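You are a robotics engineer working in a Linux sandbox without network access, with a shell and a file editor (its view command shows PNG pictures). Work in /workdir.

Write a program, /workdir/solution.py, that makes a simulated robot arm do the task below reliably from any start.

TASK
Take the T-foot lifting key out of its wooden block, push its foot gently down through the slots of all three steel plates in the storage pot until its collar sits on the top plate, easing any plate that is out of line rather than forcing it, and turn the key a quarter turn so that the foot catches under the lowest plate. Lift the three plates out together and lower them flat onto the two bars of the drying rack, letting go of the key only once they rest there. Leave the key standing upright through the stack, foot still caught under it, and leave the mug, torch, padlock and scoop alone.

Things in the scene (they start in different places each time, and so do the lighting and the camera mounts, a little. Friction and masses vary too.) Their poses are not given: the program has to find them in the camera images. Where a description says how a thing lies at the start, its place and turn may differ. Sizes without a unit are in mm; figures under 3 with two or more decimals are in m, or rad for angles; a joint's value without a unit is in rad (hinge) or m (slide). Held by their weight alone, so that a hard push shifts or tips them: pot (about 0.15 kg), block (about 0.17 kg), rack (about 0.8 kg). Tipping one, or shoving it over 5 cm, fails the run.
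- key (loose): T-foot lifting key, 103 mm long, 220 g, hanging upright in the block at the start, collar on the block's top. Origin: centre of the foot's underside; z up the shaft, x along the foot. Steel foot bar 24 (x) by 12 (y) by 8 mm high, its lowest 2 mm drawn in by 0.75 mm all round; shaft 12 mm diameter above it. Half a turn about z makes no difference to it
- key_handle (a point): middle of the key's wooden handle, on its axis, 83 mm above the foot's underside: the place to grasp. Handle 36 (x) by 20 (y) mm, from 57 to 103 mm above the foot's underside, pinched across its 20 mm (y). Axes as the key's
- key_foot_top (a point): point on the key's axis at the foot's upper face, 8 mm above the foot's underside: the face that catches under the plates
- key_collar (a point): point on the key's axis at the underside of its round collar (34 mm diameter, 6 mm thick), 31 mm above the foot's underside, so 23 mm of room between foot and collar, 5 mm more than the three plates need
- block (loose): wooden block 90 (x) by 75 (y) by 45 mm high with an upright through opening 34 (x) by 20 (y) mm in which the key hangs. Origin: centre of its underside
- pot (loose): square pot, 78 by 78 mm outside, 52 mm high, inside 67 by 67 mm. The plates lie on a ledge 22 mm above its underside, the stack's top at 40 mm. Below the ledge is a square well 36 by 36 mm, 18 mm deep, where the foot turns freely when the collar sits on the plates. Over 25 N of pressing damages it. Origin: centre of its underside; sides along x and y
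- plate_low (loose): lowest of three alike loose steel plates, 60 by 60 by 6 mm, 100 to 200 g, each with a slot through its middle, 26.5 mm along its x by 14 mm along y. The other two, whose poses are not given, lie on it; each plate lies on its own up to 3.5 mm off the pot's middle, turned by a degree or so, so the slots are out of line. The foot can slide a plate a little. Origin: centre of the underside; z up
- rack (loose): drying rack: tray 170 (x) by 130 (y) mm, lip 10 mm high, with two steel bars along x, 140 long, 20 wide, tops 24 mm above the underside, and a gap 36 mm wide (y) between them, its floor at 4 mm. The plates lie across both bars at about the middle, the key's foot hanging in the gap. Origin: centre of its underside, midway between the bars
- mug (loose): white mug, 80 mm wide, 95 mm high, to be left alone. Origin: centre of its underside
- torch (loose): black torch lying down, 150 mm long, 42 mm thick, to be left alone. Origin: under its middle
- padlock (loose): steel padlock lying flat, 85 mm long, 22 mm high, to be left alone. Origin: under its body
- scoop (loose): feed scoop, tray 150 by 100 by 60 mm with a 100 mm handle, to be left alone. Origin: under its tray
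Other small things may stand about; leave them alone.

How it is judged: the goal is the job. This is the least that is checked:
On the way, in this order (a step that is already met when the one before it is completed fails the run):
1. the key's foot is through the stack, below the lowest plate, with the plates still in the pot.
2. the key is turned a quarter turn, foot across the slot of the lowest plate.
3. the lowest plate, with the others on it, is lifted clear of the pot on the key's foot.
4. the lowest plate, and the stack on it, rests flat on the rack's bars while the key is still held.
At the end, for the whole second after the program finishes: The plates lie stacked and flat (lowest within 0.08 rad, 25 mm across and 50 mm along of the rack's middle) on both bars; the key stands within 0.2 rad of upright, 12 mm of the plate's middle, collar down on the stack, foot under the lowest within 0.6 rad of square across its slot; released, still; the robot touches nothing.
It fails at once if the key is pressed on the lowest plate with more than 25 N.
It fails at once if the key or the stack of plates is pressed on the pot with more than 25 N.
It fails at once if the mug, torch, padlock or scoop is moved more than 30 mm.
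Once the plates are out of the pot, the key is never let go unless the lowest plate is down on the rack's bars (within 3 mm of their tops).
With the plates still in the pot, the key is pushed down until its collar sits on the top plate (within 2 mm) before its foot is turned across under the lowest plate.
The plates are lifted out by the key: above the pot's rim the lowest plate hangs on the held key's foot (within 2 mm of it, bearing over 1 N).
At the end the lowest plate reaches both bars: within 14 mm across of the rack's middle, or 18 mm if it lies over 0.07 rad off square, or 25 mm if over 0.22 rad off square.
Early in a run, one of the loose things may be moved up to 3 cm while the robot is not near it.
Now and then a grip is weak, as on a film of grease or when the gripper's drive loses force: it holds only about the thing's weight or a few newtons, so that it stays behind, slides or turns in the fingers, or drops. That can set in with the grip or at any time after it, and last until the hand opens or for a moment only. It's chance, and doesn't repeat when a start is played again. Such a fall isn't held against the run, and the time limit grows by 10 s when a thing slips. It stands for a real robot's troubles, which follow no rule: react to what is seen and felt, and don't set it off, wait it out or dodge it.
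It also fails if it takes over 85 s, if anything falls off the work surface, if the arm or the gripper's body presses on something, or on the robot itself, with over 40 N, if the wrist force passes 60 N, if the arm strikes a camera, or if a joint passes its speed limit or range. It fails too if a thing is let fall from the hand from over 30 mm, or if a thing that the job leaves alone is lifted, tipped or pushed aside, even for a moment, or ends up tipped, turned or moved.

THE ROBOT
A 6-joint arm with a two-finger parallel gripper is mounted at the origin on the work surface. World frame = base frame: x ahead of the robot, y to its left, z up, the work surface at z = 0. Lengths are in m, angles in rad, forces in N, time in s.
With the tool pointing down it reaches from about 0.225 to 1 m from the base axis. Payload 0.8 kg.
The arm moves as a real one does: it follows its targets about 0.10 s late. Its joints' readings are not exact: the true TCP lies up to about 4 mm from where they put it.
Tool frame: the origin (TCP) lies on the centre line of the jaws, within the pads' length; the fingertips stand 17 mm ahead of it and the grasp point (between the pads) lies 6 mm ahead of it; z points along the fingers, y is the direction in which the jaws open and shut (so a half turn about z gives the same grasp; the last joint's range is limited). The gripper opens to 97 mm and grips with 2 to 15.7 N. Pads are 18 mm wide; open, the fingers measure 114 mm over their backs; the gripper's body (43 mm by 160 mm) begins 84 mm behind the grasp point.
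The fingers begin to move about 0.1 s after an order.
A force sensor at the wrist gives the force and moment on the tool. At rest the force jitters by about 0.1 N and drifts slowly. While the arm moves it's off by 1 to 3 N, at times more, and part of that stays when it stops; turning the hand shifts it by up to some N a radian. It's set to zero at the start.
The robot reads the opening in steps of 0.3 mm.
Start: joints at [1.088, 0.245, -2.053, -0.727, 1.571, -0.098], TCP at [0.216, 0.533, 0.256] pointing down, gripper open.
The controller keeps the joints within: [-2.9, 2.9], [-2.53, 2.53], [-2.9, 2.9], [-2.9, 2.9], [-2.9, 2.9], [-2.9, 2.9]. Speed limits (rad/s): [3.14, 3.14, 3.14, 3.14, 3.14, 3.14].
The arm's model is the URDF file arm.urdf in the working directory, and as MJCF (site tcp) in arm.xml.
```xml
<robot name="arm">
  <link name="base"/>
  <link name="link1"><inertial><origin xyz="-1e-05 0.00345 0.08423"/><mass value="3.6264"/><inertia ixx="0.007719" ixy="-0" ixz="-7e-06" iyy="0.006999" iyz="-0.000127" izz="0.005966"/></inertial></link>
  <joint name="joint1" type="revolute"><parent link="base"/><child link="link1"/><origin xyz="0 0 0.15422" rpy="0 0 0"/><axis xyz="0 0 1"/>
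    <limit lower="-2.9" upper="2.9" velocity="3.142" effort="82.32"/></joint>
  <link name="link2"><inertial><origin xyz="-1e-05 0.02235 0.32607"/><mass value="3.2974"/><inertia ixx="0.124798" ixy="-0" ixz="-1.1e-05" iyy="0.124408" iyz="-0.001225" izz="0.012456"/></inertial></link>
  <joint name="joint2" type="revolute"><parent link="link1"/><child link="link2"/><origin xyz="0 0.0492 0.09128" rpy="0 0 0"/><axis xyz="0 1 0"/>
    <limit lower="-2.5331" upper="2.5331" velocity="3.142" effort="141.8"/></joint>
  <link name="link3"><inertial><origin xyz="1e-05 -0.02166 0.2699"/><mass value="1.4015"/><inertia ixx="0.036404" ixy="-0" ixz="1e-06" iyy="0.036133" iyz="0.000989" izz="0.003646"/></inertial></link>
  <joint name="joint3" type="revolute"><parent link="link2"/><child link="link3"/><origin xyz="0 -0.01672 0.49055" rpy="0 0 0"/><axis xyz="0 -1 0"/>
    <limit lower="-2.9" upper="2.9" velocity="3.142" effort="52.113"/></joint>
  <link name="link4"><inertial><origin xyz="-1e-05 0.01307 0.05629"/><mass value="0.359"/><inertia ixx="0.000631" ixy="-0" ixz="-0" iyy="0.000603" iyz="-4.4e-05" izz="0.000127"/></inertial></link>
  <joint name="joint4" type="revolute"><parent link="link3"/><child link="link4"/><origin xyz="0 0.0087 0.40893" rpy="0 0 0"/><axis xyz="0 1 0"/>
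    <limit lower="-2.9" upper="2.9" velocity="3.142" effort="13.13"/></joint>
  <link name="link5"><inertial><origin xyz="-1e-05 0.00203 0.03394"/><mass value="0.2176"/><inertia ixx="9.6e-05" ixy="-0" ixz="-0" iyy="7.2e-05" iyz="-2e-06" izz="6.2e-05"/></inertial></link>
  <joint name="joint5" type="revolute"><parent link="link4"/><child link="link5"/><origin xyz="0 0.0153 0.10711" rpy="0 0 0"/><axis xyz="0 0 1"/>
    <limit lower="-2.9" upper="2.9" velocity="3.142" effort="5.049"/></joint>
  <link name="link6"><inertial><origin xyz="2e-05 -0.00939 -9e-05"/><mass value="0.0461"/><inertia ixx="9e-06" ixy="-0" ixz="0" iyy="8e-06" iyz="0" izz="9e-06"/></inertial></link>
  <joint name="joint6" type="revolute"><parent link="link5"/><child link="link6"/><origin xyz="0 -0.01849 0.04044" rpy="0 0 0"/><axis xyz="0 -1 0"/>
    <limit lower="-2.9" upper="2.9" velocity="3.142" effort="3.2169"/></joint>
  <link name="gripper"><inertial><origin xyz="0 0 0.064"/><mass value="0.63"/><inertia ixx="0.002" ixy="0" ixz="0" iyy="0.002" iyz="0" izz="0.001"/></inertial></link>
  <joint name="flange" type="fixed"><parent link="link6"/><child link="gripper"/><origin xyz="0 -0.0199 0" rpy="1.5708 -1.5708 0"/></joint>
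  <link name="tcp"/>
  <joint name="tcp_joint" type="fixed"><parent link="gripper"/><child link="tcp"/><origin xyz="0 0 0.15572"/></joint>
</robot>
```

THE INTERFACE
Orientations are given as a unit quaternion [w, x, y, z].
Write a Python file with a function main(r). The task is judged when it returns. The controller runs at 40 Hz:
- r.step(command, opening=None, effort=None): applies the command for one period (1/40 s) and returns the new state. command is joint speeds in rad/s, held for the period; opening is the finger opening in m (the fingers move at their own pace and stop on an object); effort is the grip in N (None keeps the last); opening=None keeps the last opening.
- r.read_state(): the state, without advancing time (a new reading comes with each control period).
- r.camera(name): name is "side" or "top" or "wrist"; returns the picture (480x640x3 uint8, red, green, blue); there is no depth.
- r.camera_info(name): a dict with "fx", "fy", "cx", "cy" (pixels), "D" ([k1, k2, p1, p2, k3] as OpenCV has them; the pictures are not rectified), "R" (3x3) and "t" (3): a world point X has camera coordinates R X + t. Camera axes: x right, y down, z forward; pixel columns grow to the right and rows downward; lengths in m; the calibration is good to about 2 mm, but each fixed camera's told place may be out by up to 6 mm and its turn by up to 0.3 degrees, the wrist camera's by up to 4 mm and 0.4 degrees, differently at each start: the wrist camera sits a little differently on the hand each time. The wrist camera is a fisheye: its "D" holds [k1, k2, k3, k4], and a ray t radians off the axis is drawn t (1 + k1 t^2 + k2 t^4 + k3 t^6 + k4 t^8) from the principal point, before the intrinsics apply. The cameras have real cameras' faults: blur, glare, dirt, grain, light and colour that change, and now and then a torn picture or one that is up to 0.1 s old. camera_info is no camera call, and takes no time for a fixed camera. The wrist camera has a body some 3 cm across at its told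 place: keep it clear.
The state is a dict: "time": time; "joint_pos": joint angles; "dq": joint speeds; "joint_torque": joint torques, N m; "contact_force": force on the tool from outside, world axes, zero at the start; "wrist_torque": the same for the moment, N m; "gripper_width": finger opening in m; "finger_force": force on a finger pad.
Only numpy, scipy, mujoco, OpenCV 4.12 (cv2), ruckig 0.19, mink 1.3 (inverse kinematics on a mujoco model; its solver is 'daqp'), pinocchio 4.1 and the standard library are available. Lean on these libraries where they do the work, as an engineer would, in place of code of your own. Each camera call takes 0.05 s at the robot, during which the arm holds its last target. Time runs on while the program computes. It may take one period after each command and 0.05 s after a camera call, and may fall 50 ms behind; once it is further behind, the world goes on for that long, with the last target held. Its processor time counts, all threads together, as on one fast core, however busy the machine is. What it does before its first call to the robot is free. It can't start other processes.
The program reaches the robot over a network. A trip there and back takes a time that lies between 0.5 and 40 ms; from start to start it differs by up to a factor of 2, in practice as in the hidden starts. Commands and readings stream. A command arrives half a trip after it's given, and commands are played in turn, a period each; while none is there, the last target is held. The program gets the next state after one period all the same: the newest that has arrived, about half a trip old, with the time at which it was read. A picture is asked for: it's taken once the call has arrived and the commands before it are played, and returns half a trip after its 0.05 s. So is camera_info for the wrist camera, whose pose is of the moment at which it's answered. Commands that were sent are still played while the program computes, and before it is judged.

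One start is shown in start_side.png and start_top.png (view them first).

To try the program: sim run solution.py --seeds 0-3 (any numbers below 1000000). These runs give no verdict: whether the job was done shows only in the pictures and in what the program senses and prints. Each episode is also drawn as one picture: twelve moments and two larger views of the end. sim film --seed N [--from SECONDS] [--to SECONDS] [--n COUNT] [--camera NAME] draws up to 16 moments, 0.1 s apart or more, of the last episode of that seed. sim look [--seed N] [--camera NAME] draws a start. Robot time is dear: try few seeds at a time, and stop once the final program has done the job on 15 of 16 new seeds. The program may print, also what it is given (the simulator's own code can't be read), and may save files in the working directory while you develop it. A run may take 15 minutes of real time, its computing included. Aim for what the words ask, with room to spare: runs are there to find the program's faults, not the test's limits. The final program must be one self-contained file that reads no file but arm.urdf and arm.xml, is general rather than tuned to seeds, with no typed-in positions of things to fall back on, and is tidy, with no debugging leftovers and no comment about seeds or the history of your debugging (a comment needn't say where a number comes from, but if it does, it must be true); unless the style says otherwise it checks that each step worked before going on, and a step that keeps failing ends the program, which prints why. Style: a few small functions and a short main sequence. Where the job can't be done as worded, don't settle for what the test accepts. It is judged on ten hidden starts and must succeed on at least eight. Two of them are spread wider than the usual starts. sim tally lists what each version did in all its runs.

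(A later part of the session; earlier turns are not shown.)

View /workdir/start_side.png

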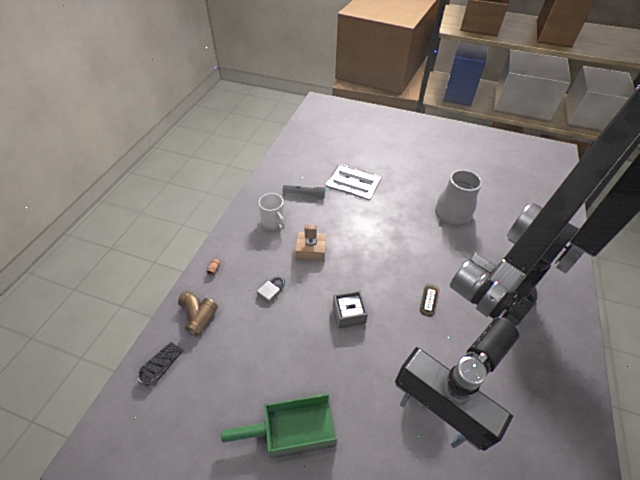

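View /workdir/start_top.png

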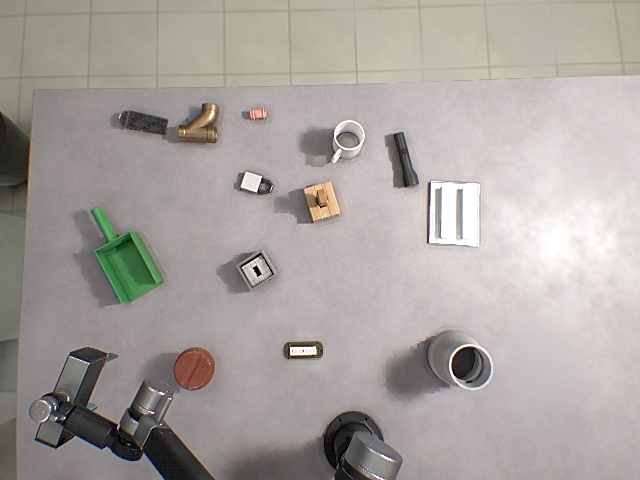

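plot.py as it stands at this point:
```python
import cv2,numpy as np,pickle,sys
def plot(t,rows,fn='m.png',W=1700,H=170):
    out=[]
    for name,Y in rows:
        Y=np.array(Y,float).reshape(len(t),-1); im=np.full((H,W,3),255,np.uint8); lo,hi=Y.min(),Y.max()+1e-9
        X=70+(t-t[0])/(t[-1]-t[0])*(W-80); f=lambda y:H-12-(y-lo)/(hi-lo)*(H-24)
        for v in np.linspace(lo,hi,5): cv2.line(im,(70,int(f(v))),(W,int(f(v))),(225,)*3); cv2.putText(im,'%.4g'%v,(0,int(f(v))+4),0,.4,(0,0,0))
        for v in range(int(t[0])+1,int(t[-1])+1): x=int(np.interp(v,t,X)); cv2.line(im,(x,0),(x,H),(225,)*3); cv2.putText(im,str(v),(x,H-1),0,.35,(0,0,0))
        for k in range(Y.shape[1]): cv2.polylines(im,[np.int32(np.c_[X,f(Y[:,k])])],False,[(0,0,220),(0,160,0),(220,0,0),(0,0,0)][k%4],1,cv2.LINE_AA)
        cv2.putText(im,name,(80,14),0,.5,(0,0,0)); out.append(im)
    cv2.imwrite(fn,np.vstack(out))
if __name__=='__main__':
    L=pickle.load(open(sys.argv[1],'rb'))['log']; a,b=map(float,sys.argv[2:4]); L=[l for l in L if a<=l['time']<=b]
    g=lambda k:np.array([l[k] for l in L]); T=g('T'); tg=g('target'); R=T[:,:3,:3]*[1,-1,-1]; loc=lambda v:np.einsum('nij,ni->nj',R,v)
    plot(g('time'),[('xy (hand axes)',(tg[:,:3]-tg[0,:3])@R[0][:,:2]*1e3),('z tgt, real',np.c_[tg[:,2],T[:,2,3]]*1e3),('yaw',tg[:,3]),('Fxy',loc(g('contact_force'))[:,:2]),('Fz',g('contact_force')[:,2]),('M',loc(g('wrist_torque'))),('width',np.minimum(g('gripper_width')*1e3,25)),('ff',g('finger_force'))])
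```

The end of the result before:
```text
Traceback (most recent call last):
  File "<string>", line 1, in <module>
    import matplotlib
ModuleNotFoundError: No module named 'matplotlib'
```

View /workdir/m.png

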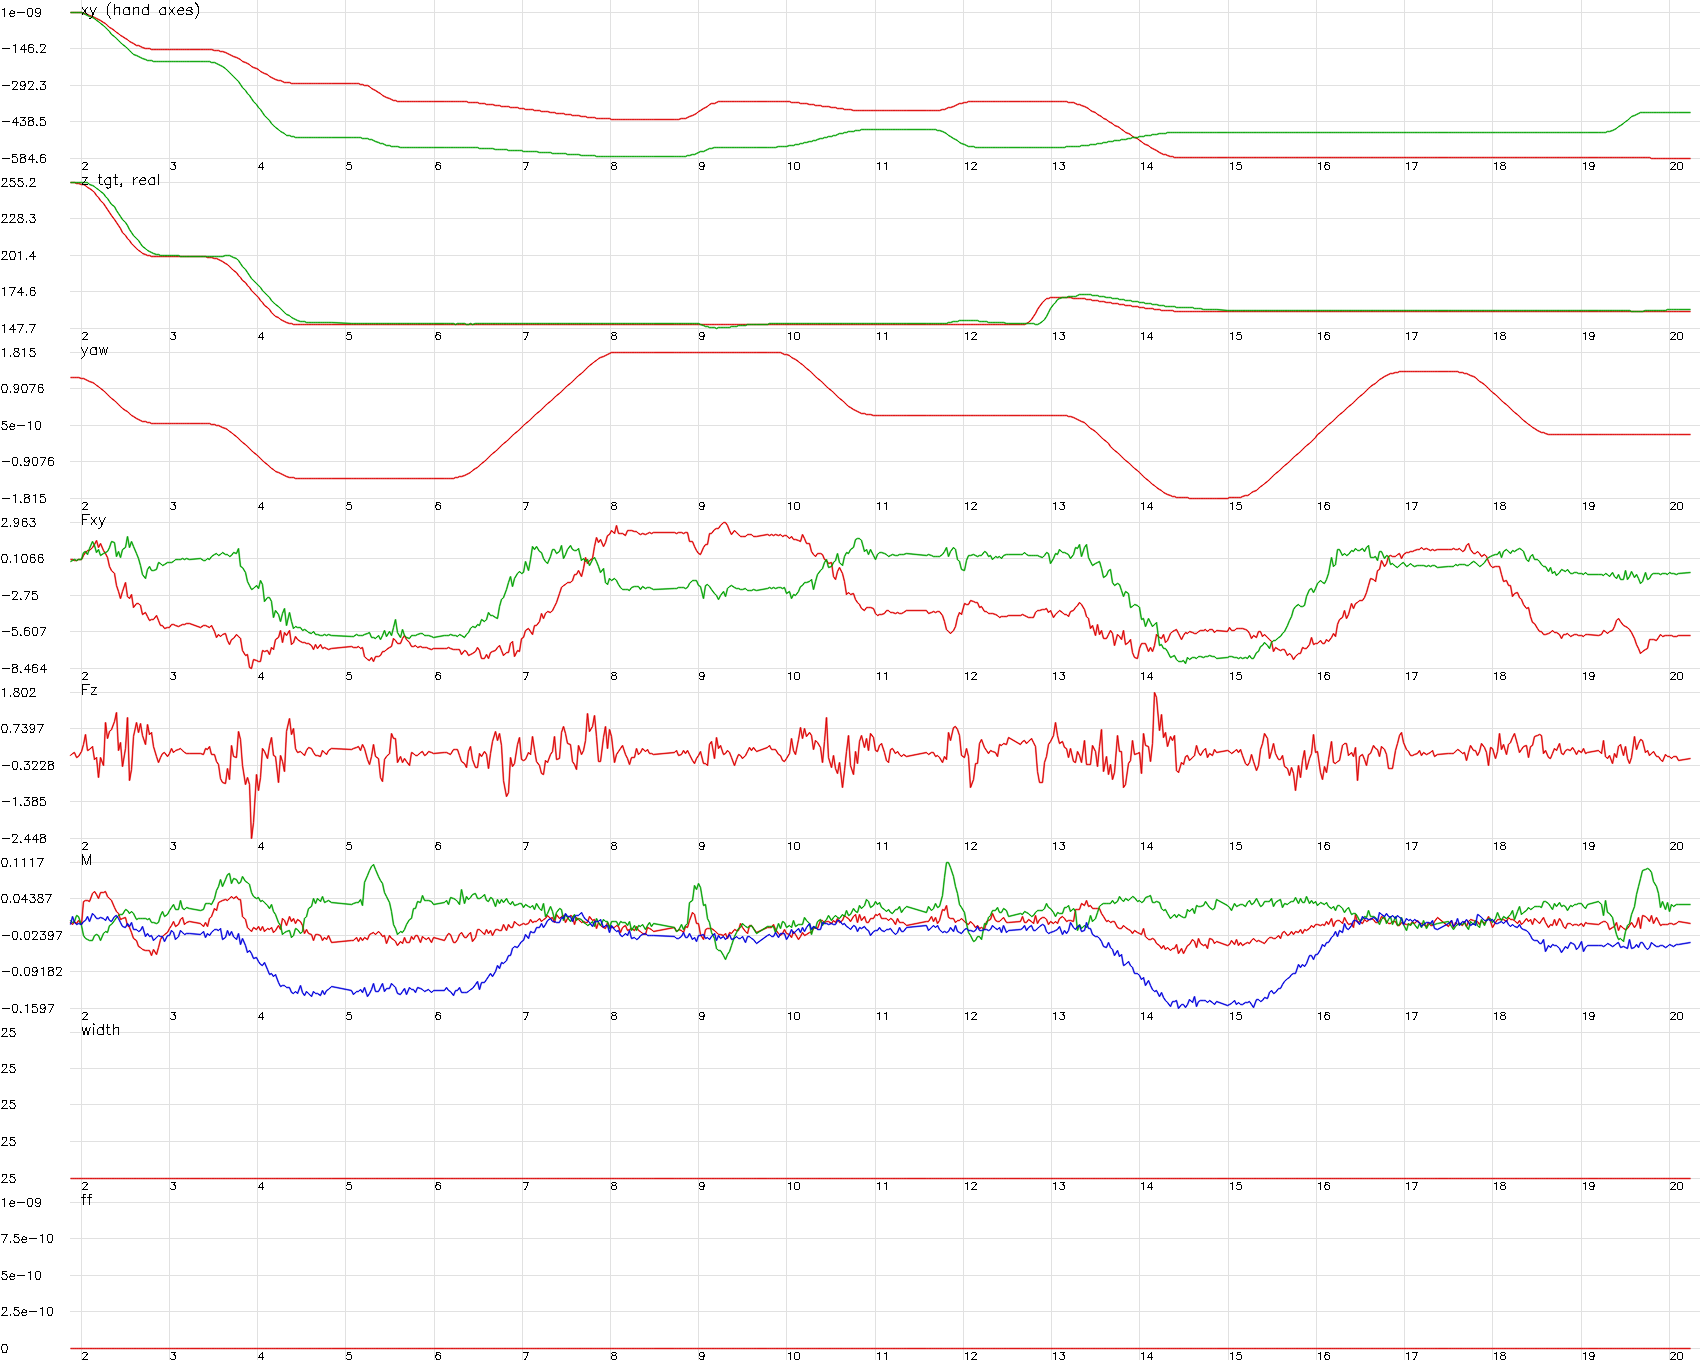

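```bash
cd /workdir; cat > armc.py <<'E'


DOWN = np.diag([1.0, -1.0, -1.0])
GRIP = 15.7
GRASP = 83 * MM
CRUISE = 0.195


def pose_of(xy, z, yaw):
    return np.array([xy[0], xy[1], z, yaw, 0.0, 0.0])


class Arm:
    def __init__(self, robot):
        self.robot = robot
        model = mujoco.MjModel.from_xml_path("arm.xml")
        self.planned, self.measured = mink.Configuration(model), mink.Configuration(model)
        self.task = mink.FrameTask("tcp", "site", 1.0, 1.0)
        self.mount = np.zeros(3)
        self.take(robot.read_state())
        self.planned.update(self.measured.q)
        self.target = self.pose.copy()

    def take(self, state):
        self.state = state
        self.force = np.array(state["contact_force"])
        self.measured.update(np.array(state["joint_pos"]))
        tool = self.measured.get_transform_frame_to_world("tcp", "site").as_matrix()
        self.pose = np.r_[tool[:3, 3], Rotation.from_matrix(tool[:3, :3] @ DOWN).as_euler("ZYX")]

    def step(self, target, **fingers):
        self.target = np.array(target, float)
        rotation = mink.SO3.from_matrix(turn(*target[3:]) @ DOWN)
        self.task.set_target(mink.SE3.from_rotation_and_translation(rotation, self.target[:3]))
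        speeds = mink.solve_ik(self.planned, [self.task], DT, "daqp", damping=1e-9)
        speeds /= max(1, np.abs(speeds).max() / 2.6)
        self.planned.integrate_inplace(speeds, DT)
        self.take(self.robot.step(speeds, **fingers))

    def hold(self, seconds, **fingers):
        forces = []
        for _ in range(round(seconds / DT)):
            self.step(self.target, **fingers)
            forces.append(self.force)
        return np.mean(forces, 0)

    def move(self, goal, speed=0.45, accel=1.2, spin=2.0, until=None):
        ask = ruckig.InputParameter(6)
        ask.current_position, ask.target_position = self.target, goal
        ask.max_velocity = [speed] * 3 + [spin] * 3
        ask.max_acceleration = [accel] * 3 + [3 * spin] * 3
        ask.max_jerk = [8 * accel] * 3 + [20 * spin] * 3
        ask.synchronization = ruckig.Synchronization.Phase
        path = ruckig.Trajectory(6)
        ruckig.Ruckig(6).calculate(ask, path)
        for t in np.arange(DT, path.duration + DT, DT):
            self.step(path.at_time(min(t, path.duration))[0])
            if until and until():
                return True
        return False

    def settle(self, goal, **limits):
        self.move(goal, **limits)
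        self.hold(0.2)
        for _ in range(16):
            self.step(self.target + 0.1 * (goal - self.pose))

    def look(self, camera="wrist", frames=3):
        self.hold(0.3)
        image = np.median([self.robot.camera(camera) for _ in range(frames)], 0)
        view = View(image, self.robot.camera_info(camera))
        if camera == "wrist":
            view.centre += turn(*self.pose[3:]) @ self.mount
        self.hold(DT)
        return view

    def look_down(self, xy, yaw, z=CRUISE):
        self.move(pose_of(xy[:2] - (turn(yaw) @ [.08,-.011,0])[:2], z, yaw))
        return self.look()
E
cat > devtail.py <<'E'


import pickle as _pk, traceback as _tb, os as _os
np.set_printoptions(precision=2,suppress=True,linewidth=170)
_LOG=[];_SH=[]
_step=Arm.step; _look=Arm.look; _main=main
def _s(self,t,**k):
    _step(self,t,**k); T=np.eye(4); T[:3,:3]=turn(*self.pose[3:])@DOWN; T[:3,3]=self.pose[:3]
    _LOG.append(dict(self.state,target=self.target.copy(),T=T,pose=self.pose))
def _l(self,*a,**k):
    v=_look(self,*a,**k); _SH.append(dict(image=np.uint8(v.image),K=v.K,D=v.D,R=v.R,centre=v.centre.copy(),pose=self.pose,time=self.state['time'],mount=self.mount.copy())); return v
Arm.step=_s; Arm.look=_l
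def main(r):
    try: _main(r)
    except Exception: print(_tb.format_exc())
    finally:
        n='data/r%d.pk'%(int(abs(_SH[0]['centre'][0])*1e7)%10000); print('log',n)
        _pk.dump(dict(log=_LOG,shots=_SH),open(n,'wb'))
E
cat > e_main.py <<'E'

U=np.array([1e3,1e3,1e3,57.3])
def main(r):
    A=Arm(r); top=A.look('top'); Y=np.radians(np.arange(-90,90,5)); N=np.radians(np.arange(-20,21,2.5))
    o=[scan(top,m,c,np.r_[.55,0,0],np.r_[.3,.5],Y,.0025) for m,c in((BLOCK,WOOD),(POT,GREY),(RACK,GREY))]; print(o)
    block,pot,rack=[x[0] for x in o]
    B=[];K=[];V=[];yaw=block[3]
    for d in(QUARTER,-QUARTER):
        v=A.look_down(block,yaw+d); q,sc=scan(v,BLOCK,WOOD,block,.045,block[3]+N,.0012); block,g=fit([(v,BLOCK)],q,[0,1,3]); B.append(block); V.append(v)
        print(block*U,sc,g,fit([(v,BLOCK)],q,[0,1,2,3])[0]*U)
    block=np.mean(B,0); A.mount=turn(yaw+QUARTER).T@(block-B[0])[:3]; print('mount',A.mount*1e3)
    for v,b in zip(V,B): v.centre+=(block-b)[:3]
    KEY=np.vstack([HANDLE,arc(17,37,QUARTER,.7,5),arc(17,37,-QUARTER,.7,5)])
    key,sc=scan(v,KEY,GREY,block+[0,0,.014,0],.008,block[3]+N,.0005)
    key,g=fit([(v,KEY) for v in V],key,[0,1,3]); print('key',key*U,sc,g)
    A.hold(DT,opening=.05)
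    A.move(pose_of(key,.15,key[3])); A.settle(pose_of(key,.014+GRASP,key[3])); f0=A.hold(.2); A.look()
    A.hold(.8,opening=0,effort=GRIP); A.look()
    A.move(pose_of(key,.135,key[3]),speed=.08); A.move(pose_of(key,CRUISE,key[3])); A.look(); print('weight',A.hold(.2)-f0,A.state)
    v=A.look_down(pot,pot[3]); q,sc=scan(v,PLATE,GREY,pot,.045,pot[3]+N,.001); 
    v=A.look_down(q,q[3]); plate,g=fit([(v,PLATE)],q,[0,1,2,3]); rim,h=fit([(v,RIM)],plate,[0,1,3]); print('plate',plate*U,sc,g,'rim',rim*U,h)
    A.move(pose_of(plate,.16,plate[3])); A.settle(pose_of(plate,.047+GRASP,plate[3])); A.look(); f0=A.hold(.3)
    base=A.target.copy(); z=base[2]; off=np.zeros(2); th=0; zc=1
    for k in range(1200):
        F=A.force-f0
        z-=np.clip((2.5-F[2])*.0016,-.01,.004)*DT
        if A.pose[2]<zc-.0015:
            zc=A.pose[2]; c=off.copy(); th=0
        if F[2]>1.2:
            rad=th*.0015/6.28; th+=.006*DT/max(rad,.0005); off=c+rad*np.r_[np.cos(th),np.sin(th)]
            if A.pose[2]<GRASP+.014 or rad>.006: break
        A.step(pose_of(base[:2]+off,z,base[3])+np.r_[0,0,0,0,base[4:]])
    print(A.pose*1e3); A.look()
E
cat vis.py armc.py e_main.py devtail.py > e.py; sim run e.py --seeds 2-3
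```

```text
seed 2: ran (32.7 s, 1.39 s of it while the program computed)
  peaks (forces smoothed over 0.04 s; joint_speed as a share of its limit): {'wrist_N': 7.94, 'joint_speed': 0.71}
  printed:
    [(array([ 0.61, -0.01,  0.  , -0.09]), 0.8455915451049805), (array([ 0.43,  0.14,  0.  , -0.79]), 0.7145944237709045), (array([ 0.53, -0.16,  0.  , -0.35]), 0.5889666676521301)]
    [607.95 -15.43   0.    -7.4 ] 0.9332764148712158 1.0 [607.92 -15.56  -1.17  -7.4 ]
    [603.27  -6.57   0.    -7.36] 0.9307145476341248 1.0 [603.2   -6.57  -0.81  -7.36]
    mount [4.21 2.72 0.  ]
    key [606.05 -11.34  14.    -6.25] 0.4972018003463745 0.9090909090909091
    weight [-0.06 -0.   -2.21] {'time': 13.1917, 'joint_pos': array([-0.11,  0.39, -2.03, -0.86,  1.57, -0.  ]), 'dq': array([ 0.,  0.,  0., -0.,  0.,  0.]), 'joint_torque': array([ -2.79, -17.43,  11.12,  -1.02,   0.16,  -0.15]), 'contact_force': array([-1.92, -1.16, -2.26]), 'wrist_torque': array([ 0.01, -0.01, -0.03]), 'finger_force': 15.629974007606506, 'gripper_width': 0.019904}
    plate [423.76 139.75  -0.09 -45.05] 0.8046575784683228 0.8928571428571429 rim [422.21 141.33  -0.09 -44.25] 1.0
    [ 423.47  139.43   92.62 -786.3     0.68   -1.99]
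    log data/r2490.pk
seed 3: ran (44.93 s, 1.32 s of it while the program computed)
  peaks (forces smoothed over 0.04 s; joint_speed as a share of its limit): {'wrist_N': 12.51, 'joint_speed': 0.7}
  printed:
    [(array([ 0.49, -0.18,  0.  , -0.44]), 0.8434334993362427), (array([ 0.49, -0.04,  0.  ,  0.09]), 0.6772347092628479), (array([0.4 , 0.14, 0.  , 0.  ]), 0.7031938433647156)]
    [ 487.14 -176.95    0.    -23.79] 0.918946385383606 1.0 [ 487.15 -176.93    0.11  -23.8 ]
    [ 486.31 -173.29    0.    -23.79] 0.9284958243370056 1.0 [ 486.3  -173.29    0.14  -23.77]
    mount [1.48 1.15 0.  ]
    key [ 487.26 -174.37   14.    -24.69] 0.5624008178710938 0.9772727272727273
    weight [ 0.02  0.08 -2.41] {'time': 13.475, 'joint_pos': array([-0.45,  0.26, -2.25, -0.94,  1.57, -0.02]), 'dq': array([ 0.,  0.,  0., -0., -0., -0.]), 'joint_torque': array([ -1.33, -13.85,  11.41,  -1.02,   0.2 ,  -0.2 ]), 'contact_force': array([-0.11, -2.08, -2.58]), 'wrist_torque': array([-0.02,  0.  , -0.01]), 'finger_force': 15.699918866157532, 'gripper_width': 0.019904}
    plate [495.8  -31.08   1.02   5.82] 0.8760002255439758 0.9642857142857143 rim [495.74 -31.03   1.02   6.55] 1.0
    [493.14 -30.16  92.69 101.56   0.7   -0.14]
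    log data/r2788.pk
seed 2 drawn, picture: /workdir/pics/film_7_2.png
seed 3 drawn, picture: /workdir/pics/film_7_3.png
2 run
```

```bash
cd /workdir; python3 plot.py data/r2490.pk 17 50; cp m.png m3.png; python3 plot.py data/r2788.pk 17 50; python3 -c "
import pickle,cv2,numpy as np
R=[]
for f in('2490','2788'):
    S=pickle.load(open(f'data/r{f}.pk','rb'))['shots']; R.append(np.hstack([cv2.resize(S[i]['image'][30:,200:440],None,fx=1.6,fy=1.6) for i in(3,4,7,8,9)]))
cv2.imwrite('m2.png',np.vstack(R)[...,::-1])"
```

View /workdir/m3.png

View /workdir/m.png

View /workdir/m2.png

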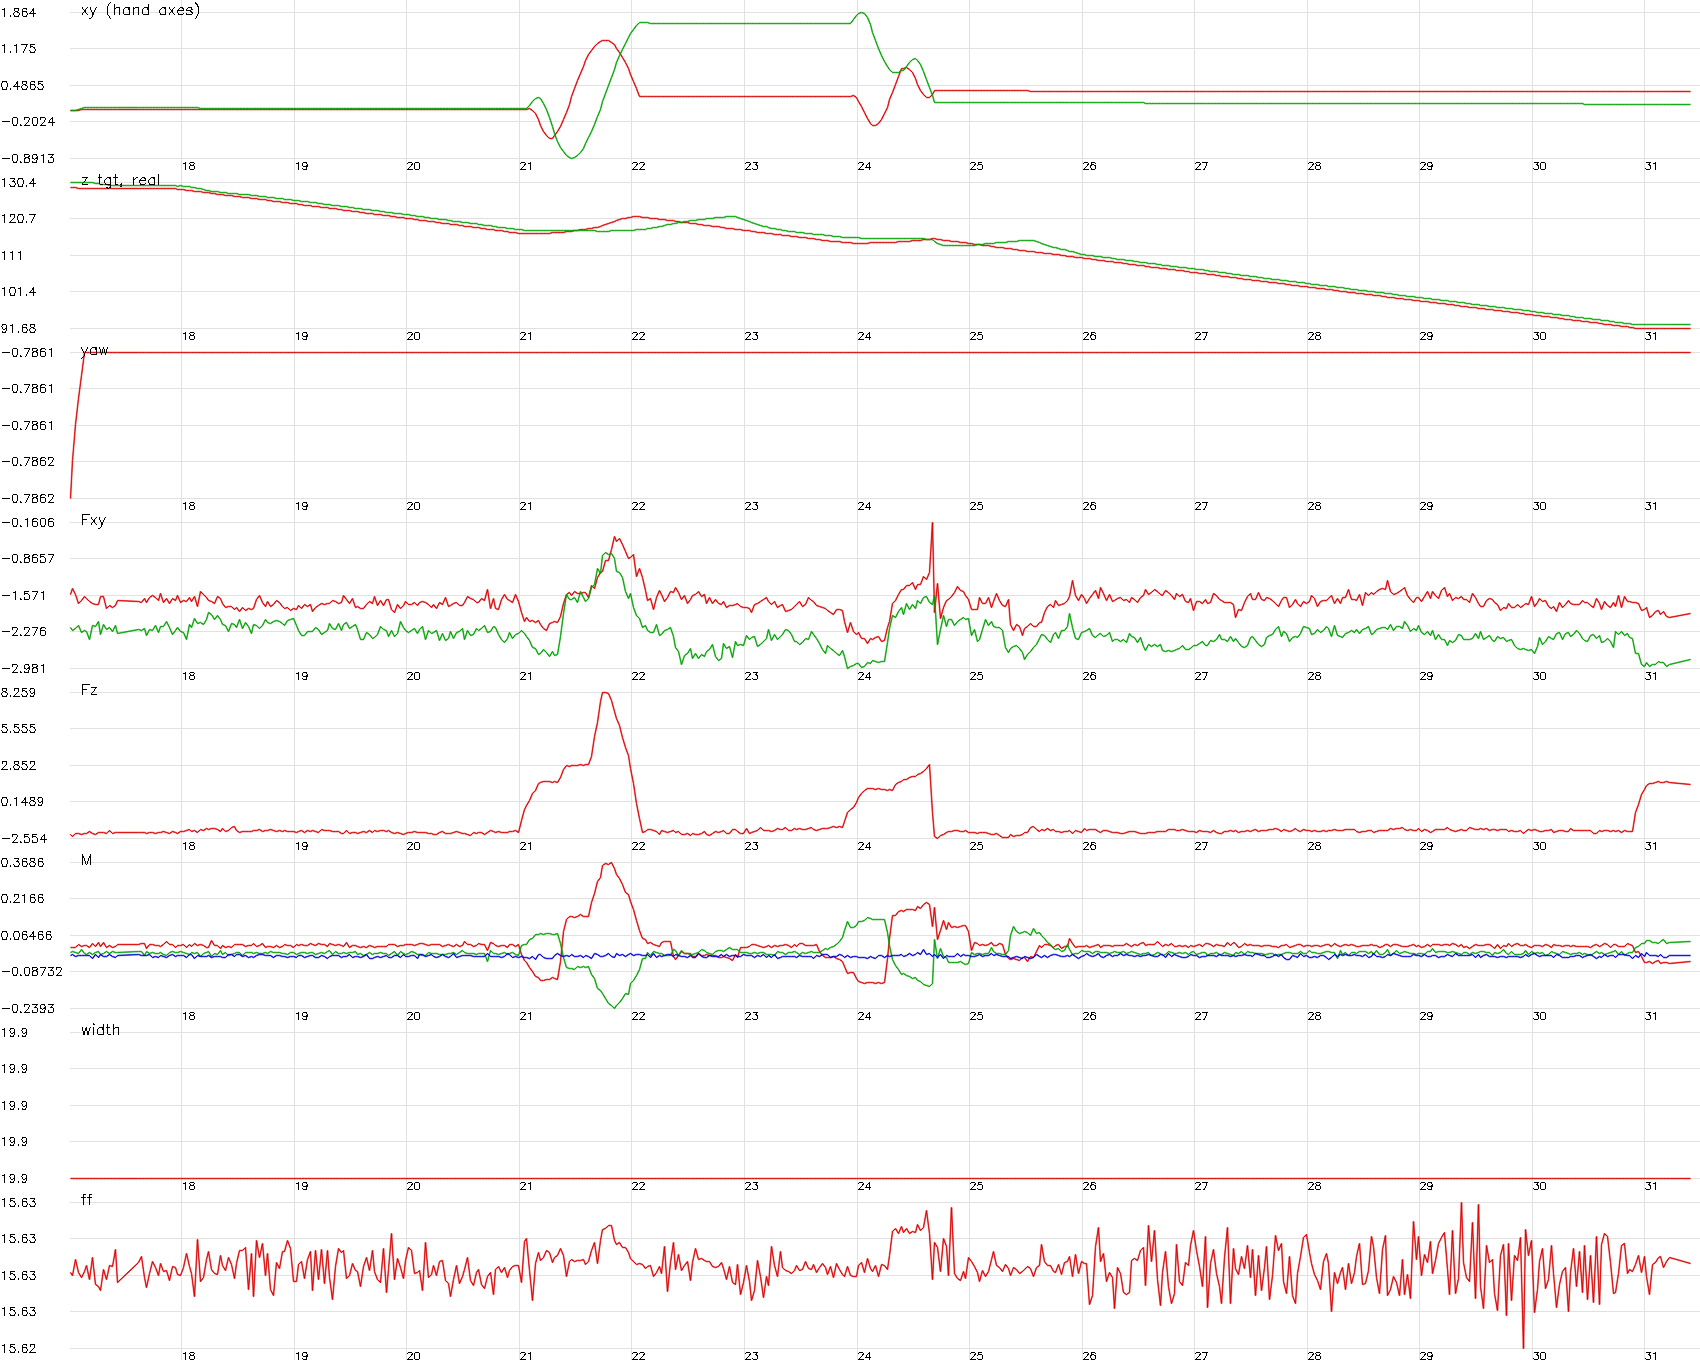

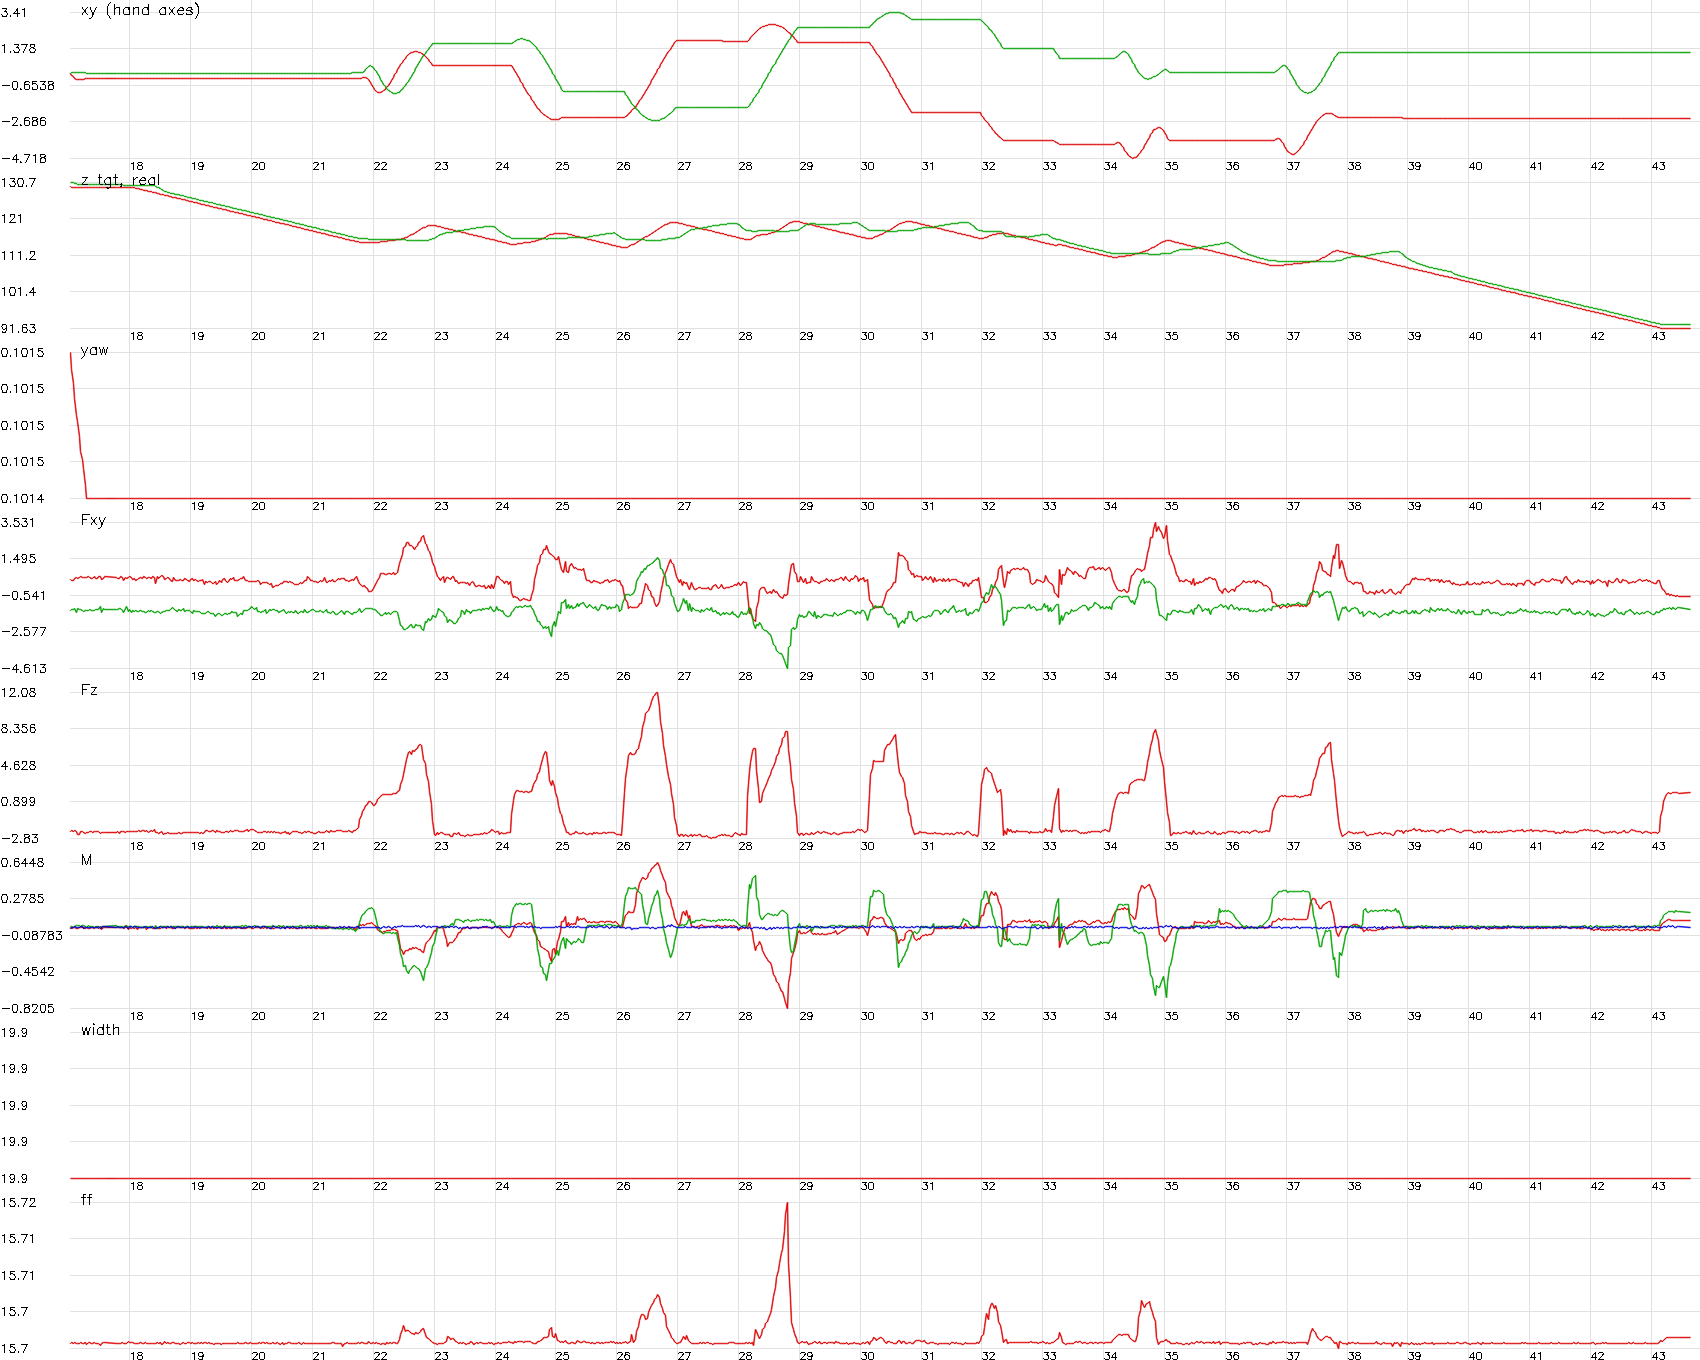

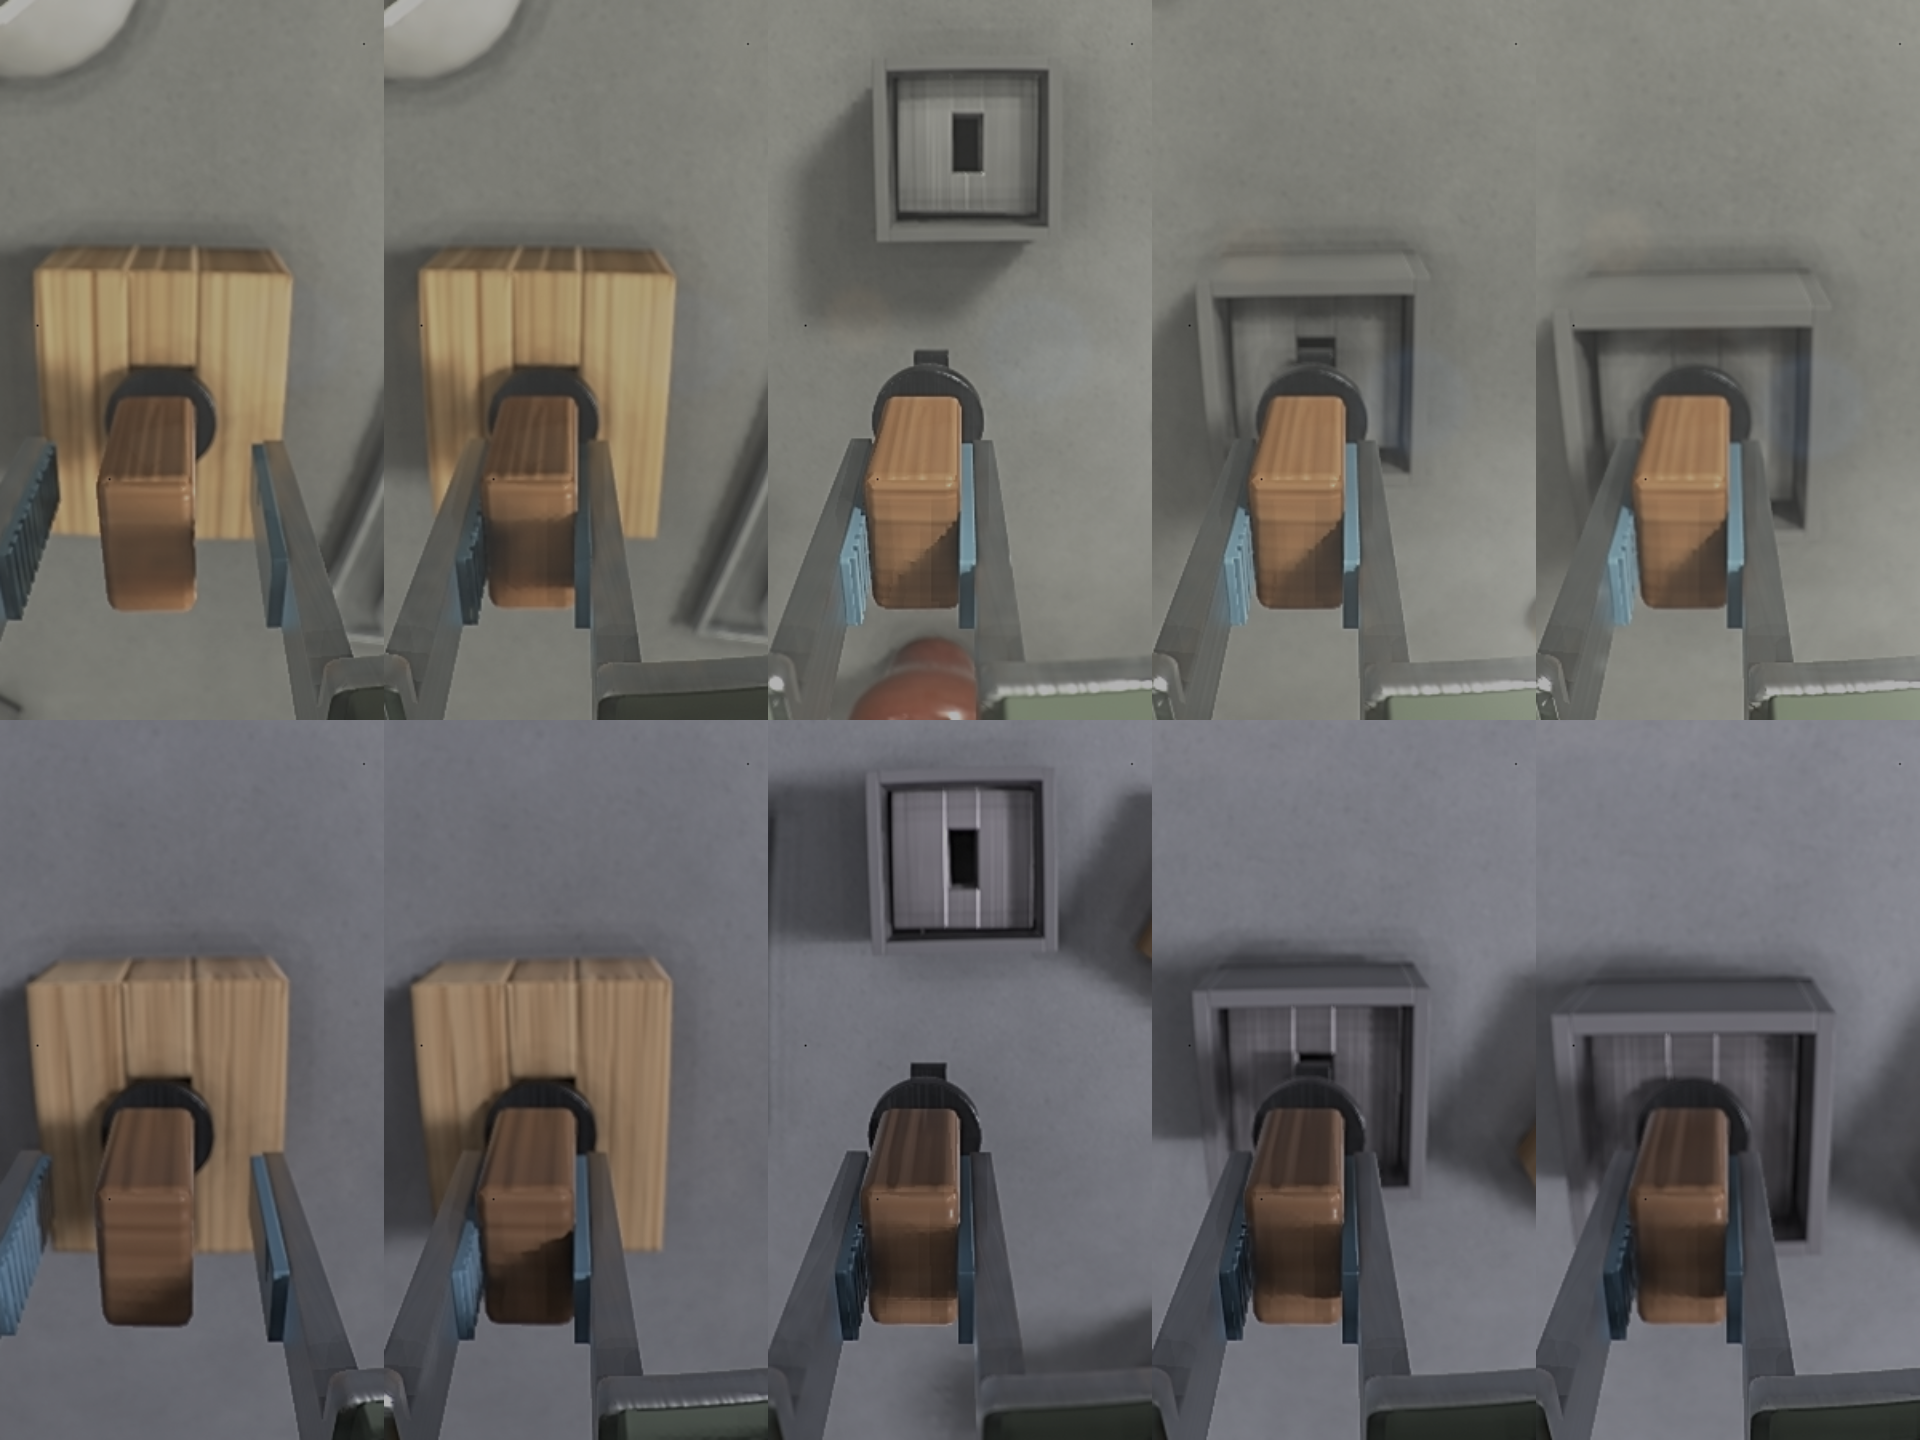

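```bash
cd /workdir; sed -i 's/T=T,pose=self.pose))/T=T,pose=self.pose,q=self.planned.q.copy()))/' devtail.py; cat > t4.py <<'E'
from e import *
from plot import plot
import pickle
L=pickle.load(open('data/r2788.pk','rb'))['log']
class R:
    def read_state(s): return L[0]
    def step(s,*a,**k): return L[0]
A=Arm(R()); Q=[]
for l in L: A.step(l['target']); Q.append(A.planned.q.copy())
g=lambda k:np.array([l[k] for l in L]); t=g('time'); m=(t>17)&(t<36); Q=np.array(Q)[m]; q=g('joint_pos')[m]; tq=g('joint_torque')[m]
plot(t[m],[(f'q{j+1}',(np.c_[Q[:,j],q[:,j]]-Q[0,j])*1e3) for j in range(6)]+[('tq',(tq-tq[0])[:,:4]),('err',(g('pose')-g('target'))[m][:,:3]*1e3)])
E
python3 t4.py
```

View /workdir/m.png

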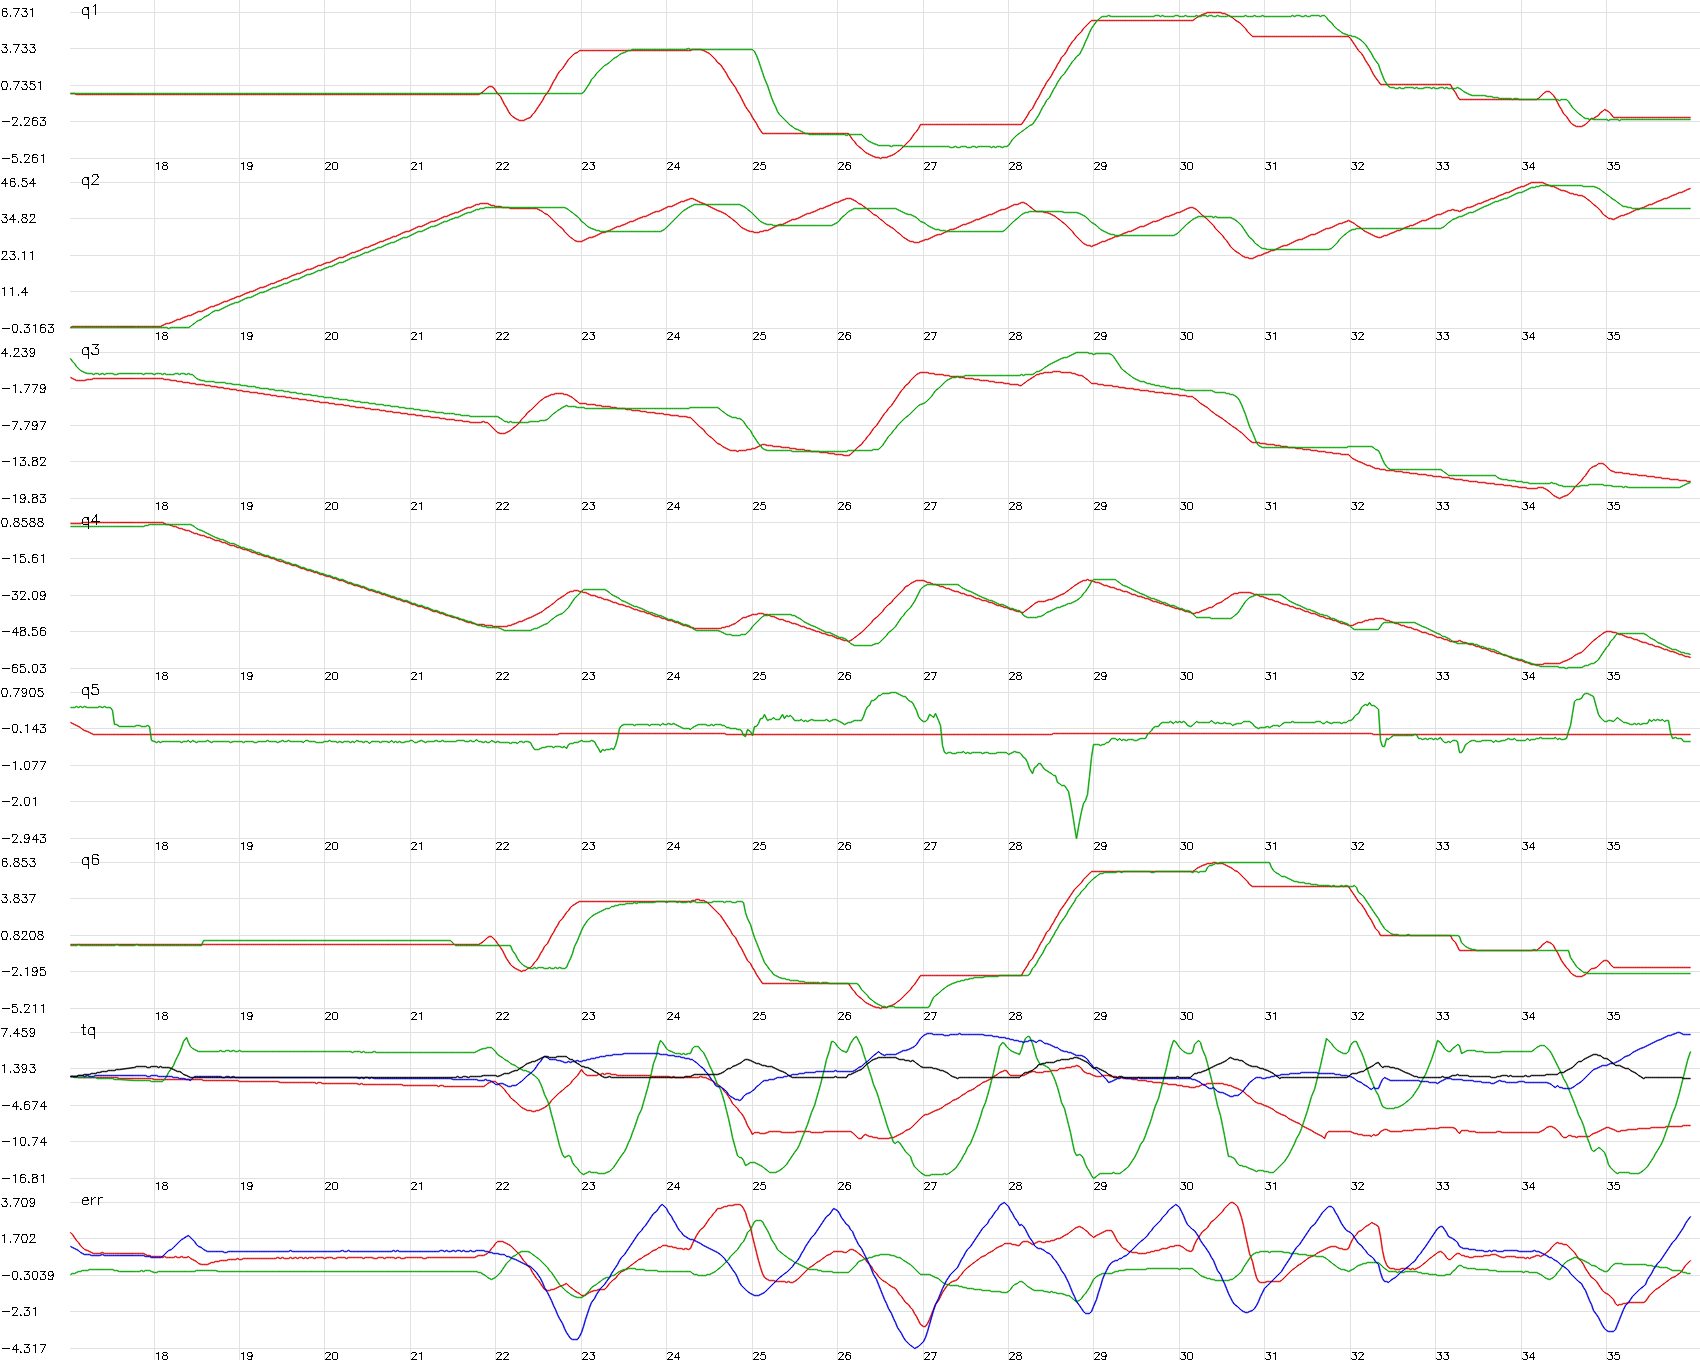

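```bash
cd /workdir; cat > t5.py <<'E'
from e import *
import pickle
from scipy.signal import lfilter
for f in('r2788','r2490'):
  L=pickle.load(open(f'data/{f}.pk','rb'))['log']
  class R:
    def read_state(s): return L[0]
    def step(s,*a,**k): return L[0]
  A=Arm(R()); Q=[]
  for l in L: A.step(l['target']); Q.append(A.planned.q.copy())
  g=lambda k:np.array([l[k] for l in L]); t=g('time'); m=(t>18.3)&(t<t[-1]-1); Q=np.array(Q)[m]; q=g('joint_pos')[m]; tq=g('joint_torque')[m]; dq=g('dq')[m]; t=t[m]
  M=A.planned.model; d=mujoco.MjData(M); G=[]
  for x in q: d.qpos[:]=x; mujoco.mj_forward(M,d); G.append(d.qfrc_bias.copy())
  tq=tq-np.array(G); print(f,np.diff(t).min(),np.diff(t).max())
  for j in range(6):
    best=[]
    for dl in np.arange(0,.16,.0125):
      for a in(0,.3,.5,.6,.7):
        Qd=lfilter([1-a],[1,-a],np.interp(t-dl,t,Q[:,j])-Q[0,j])+Q[0,j]; e=Qd-q[:,j]
        X=np.c_[e,np.cumsum(e)*DT,np.gradient(Qd,DT),dq[:,j],np.ones(len(t)),t]; c=np.linalg.lstsq(X,tq[:,j],rcond=None)[0]; best.append((np.std(X@c-tq[:,j]),dl,a,c))
    b=min(best,key=lambda x:x[0]); p=dq[:,j]>.004; n=dq[:,j]<-.004
    print(j+1,np.round(b[:3],3),b[3],'fric',np.median(tq[p,j]).round(2),np.median(tq[n,j]).round(2))
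for f in('g1','g2','g9','r2788'):
  L=pickle.load(open(f'data/{f}.pk','rb'))['log']; q=g('joint_pos'); dq=g('dq'); G=[]
  for x in q: d.qpos[:]=x; mujoco.mj_forward(M,d); G.append(d.qfrc_bias.copy())
  tq=g('joint_torque')-G
  print(f,np.array([(np.median(tq[(dq[:,j]>.005)&(dq[:,j]<.2),j])-np.median(tq[(dq[:,j]<-.005)&(dq[:,j]>-.2),j]))/2 for j in range(6)]))
E
python3 t5.py 2>&1 | grep -v -i -e warn -e 'return\|ret ='
```

```text
r2788 0.02499999999999858 0.025000000000005684
1 [0.58 0.03 0.7 ] [1098.73 4121.24  109.6   -54.05    4.02   -0.  ] fric 4.9 -4.88
2 [1.7  0.09 0.7 ] [1723.71 6962.51  243.98 -116.13   17.87   -0.81] fric 9.18 -10.39
3 [0.51 0.12 0.7 ] [ 598.27 2307.51   86.65  -31.17  -28.35    1.39] fric 1.91 -3.19
4 [0.32 0.11 0.7 ] [ 89.92 235.4   64.96  -2.1    6.31  -0.36] fric 1.61 -1.19
5 [0.07 0.   0.  ] [ 175.37  558.03 1806.72   -1.04   -0.11   -0.01] fric 0.0 -0.18
6 [0.07 0.07 0.5 ] [ 84.11 402.54   4.58   0.03   0.25  -0.01] fric 0.23 -0.23
r2490 0.02499999999999858 0.02500000000000213
1 [0.52 0.   0.  ] [ 925.85 4320.36   29.7   -89.45   -1.7     0.12] fric 4.62 -4.64
2 [1.07 0.06 0.7 ] [1987.14 6649.92  143.58  -91.5    42.03   -1.89] fric 9.21 -8.96
3 [0.16 0.11 0.7 ] [ 635.74 2943.22   99.6   -30.11  -33.35    1.68] fric 4.17 -3.23
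4 [0.17 0.09 0.6 ] [ 317.24 1058.4    24.61   -4.46   21.46   -1.21] fric 1.65 -1.19
5 [0.02 0.09 0.7 ] [ 214.41  773.26 -592.78   -0.51   -0.35    0.  ] fric 0.3 -0.29
6 [0.02 0.   0.3 ] [ 84.38 461.61  -1.26  -0.61  -0.13   0.  ] fric 0.22 -0.22
g1 [ 4.74 10.35  3.59  0.85 -0.02  0.23]
g2 [ 4.74 10.04  3.57  0.85   nan  0.23]
g9 [ 4.67 10.28  3.67  0.85   nan  0.23]
r2788 [4.9  9.77 3.51 1.03 0.09 0.23]
```

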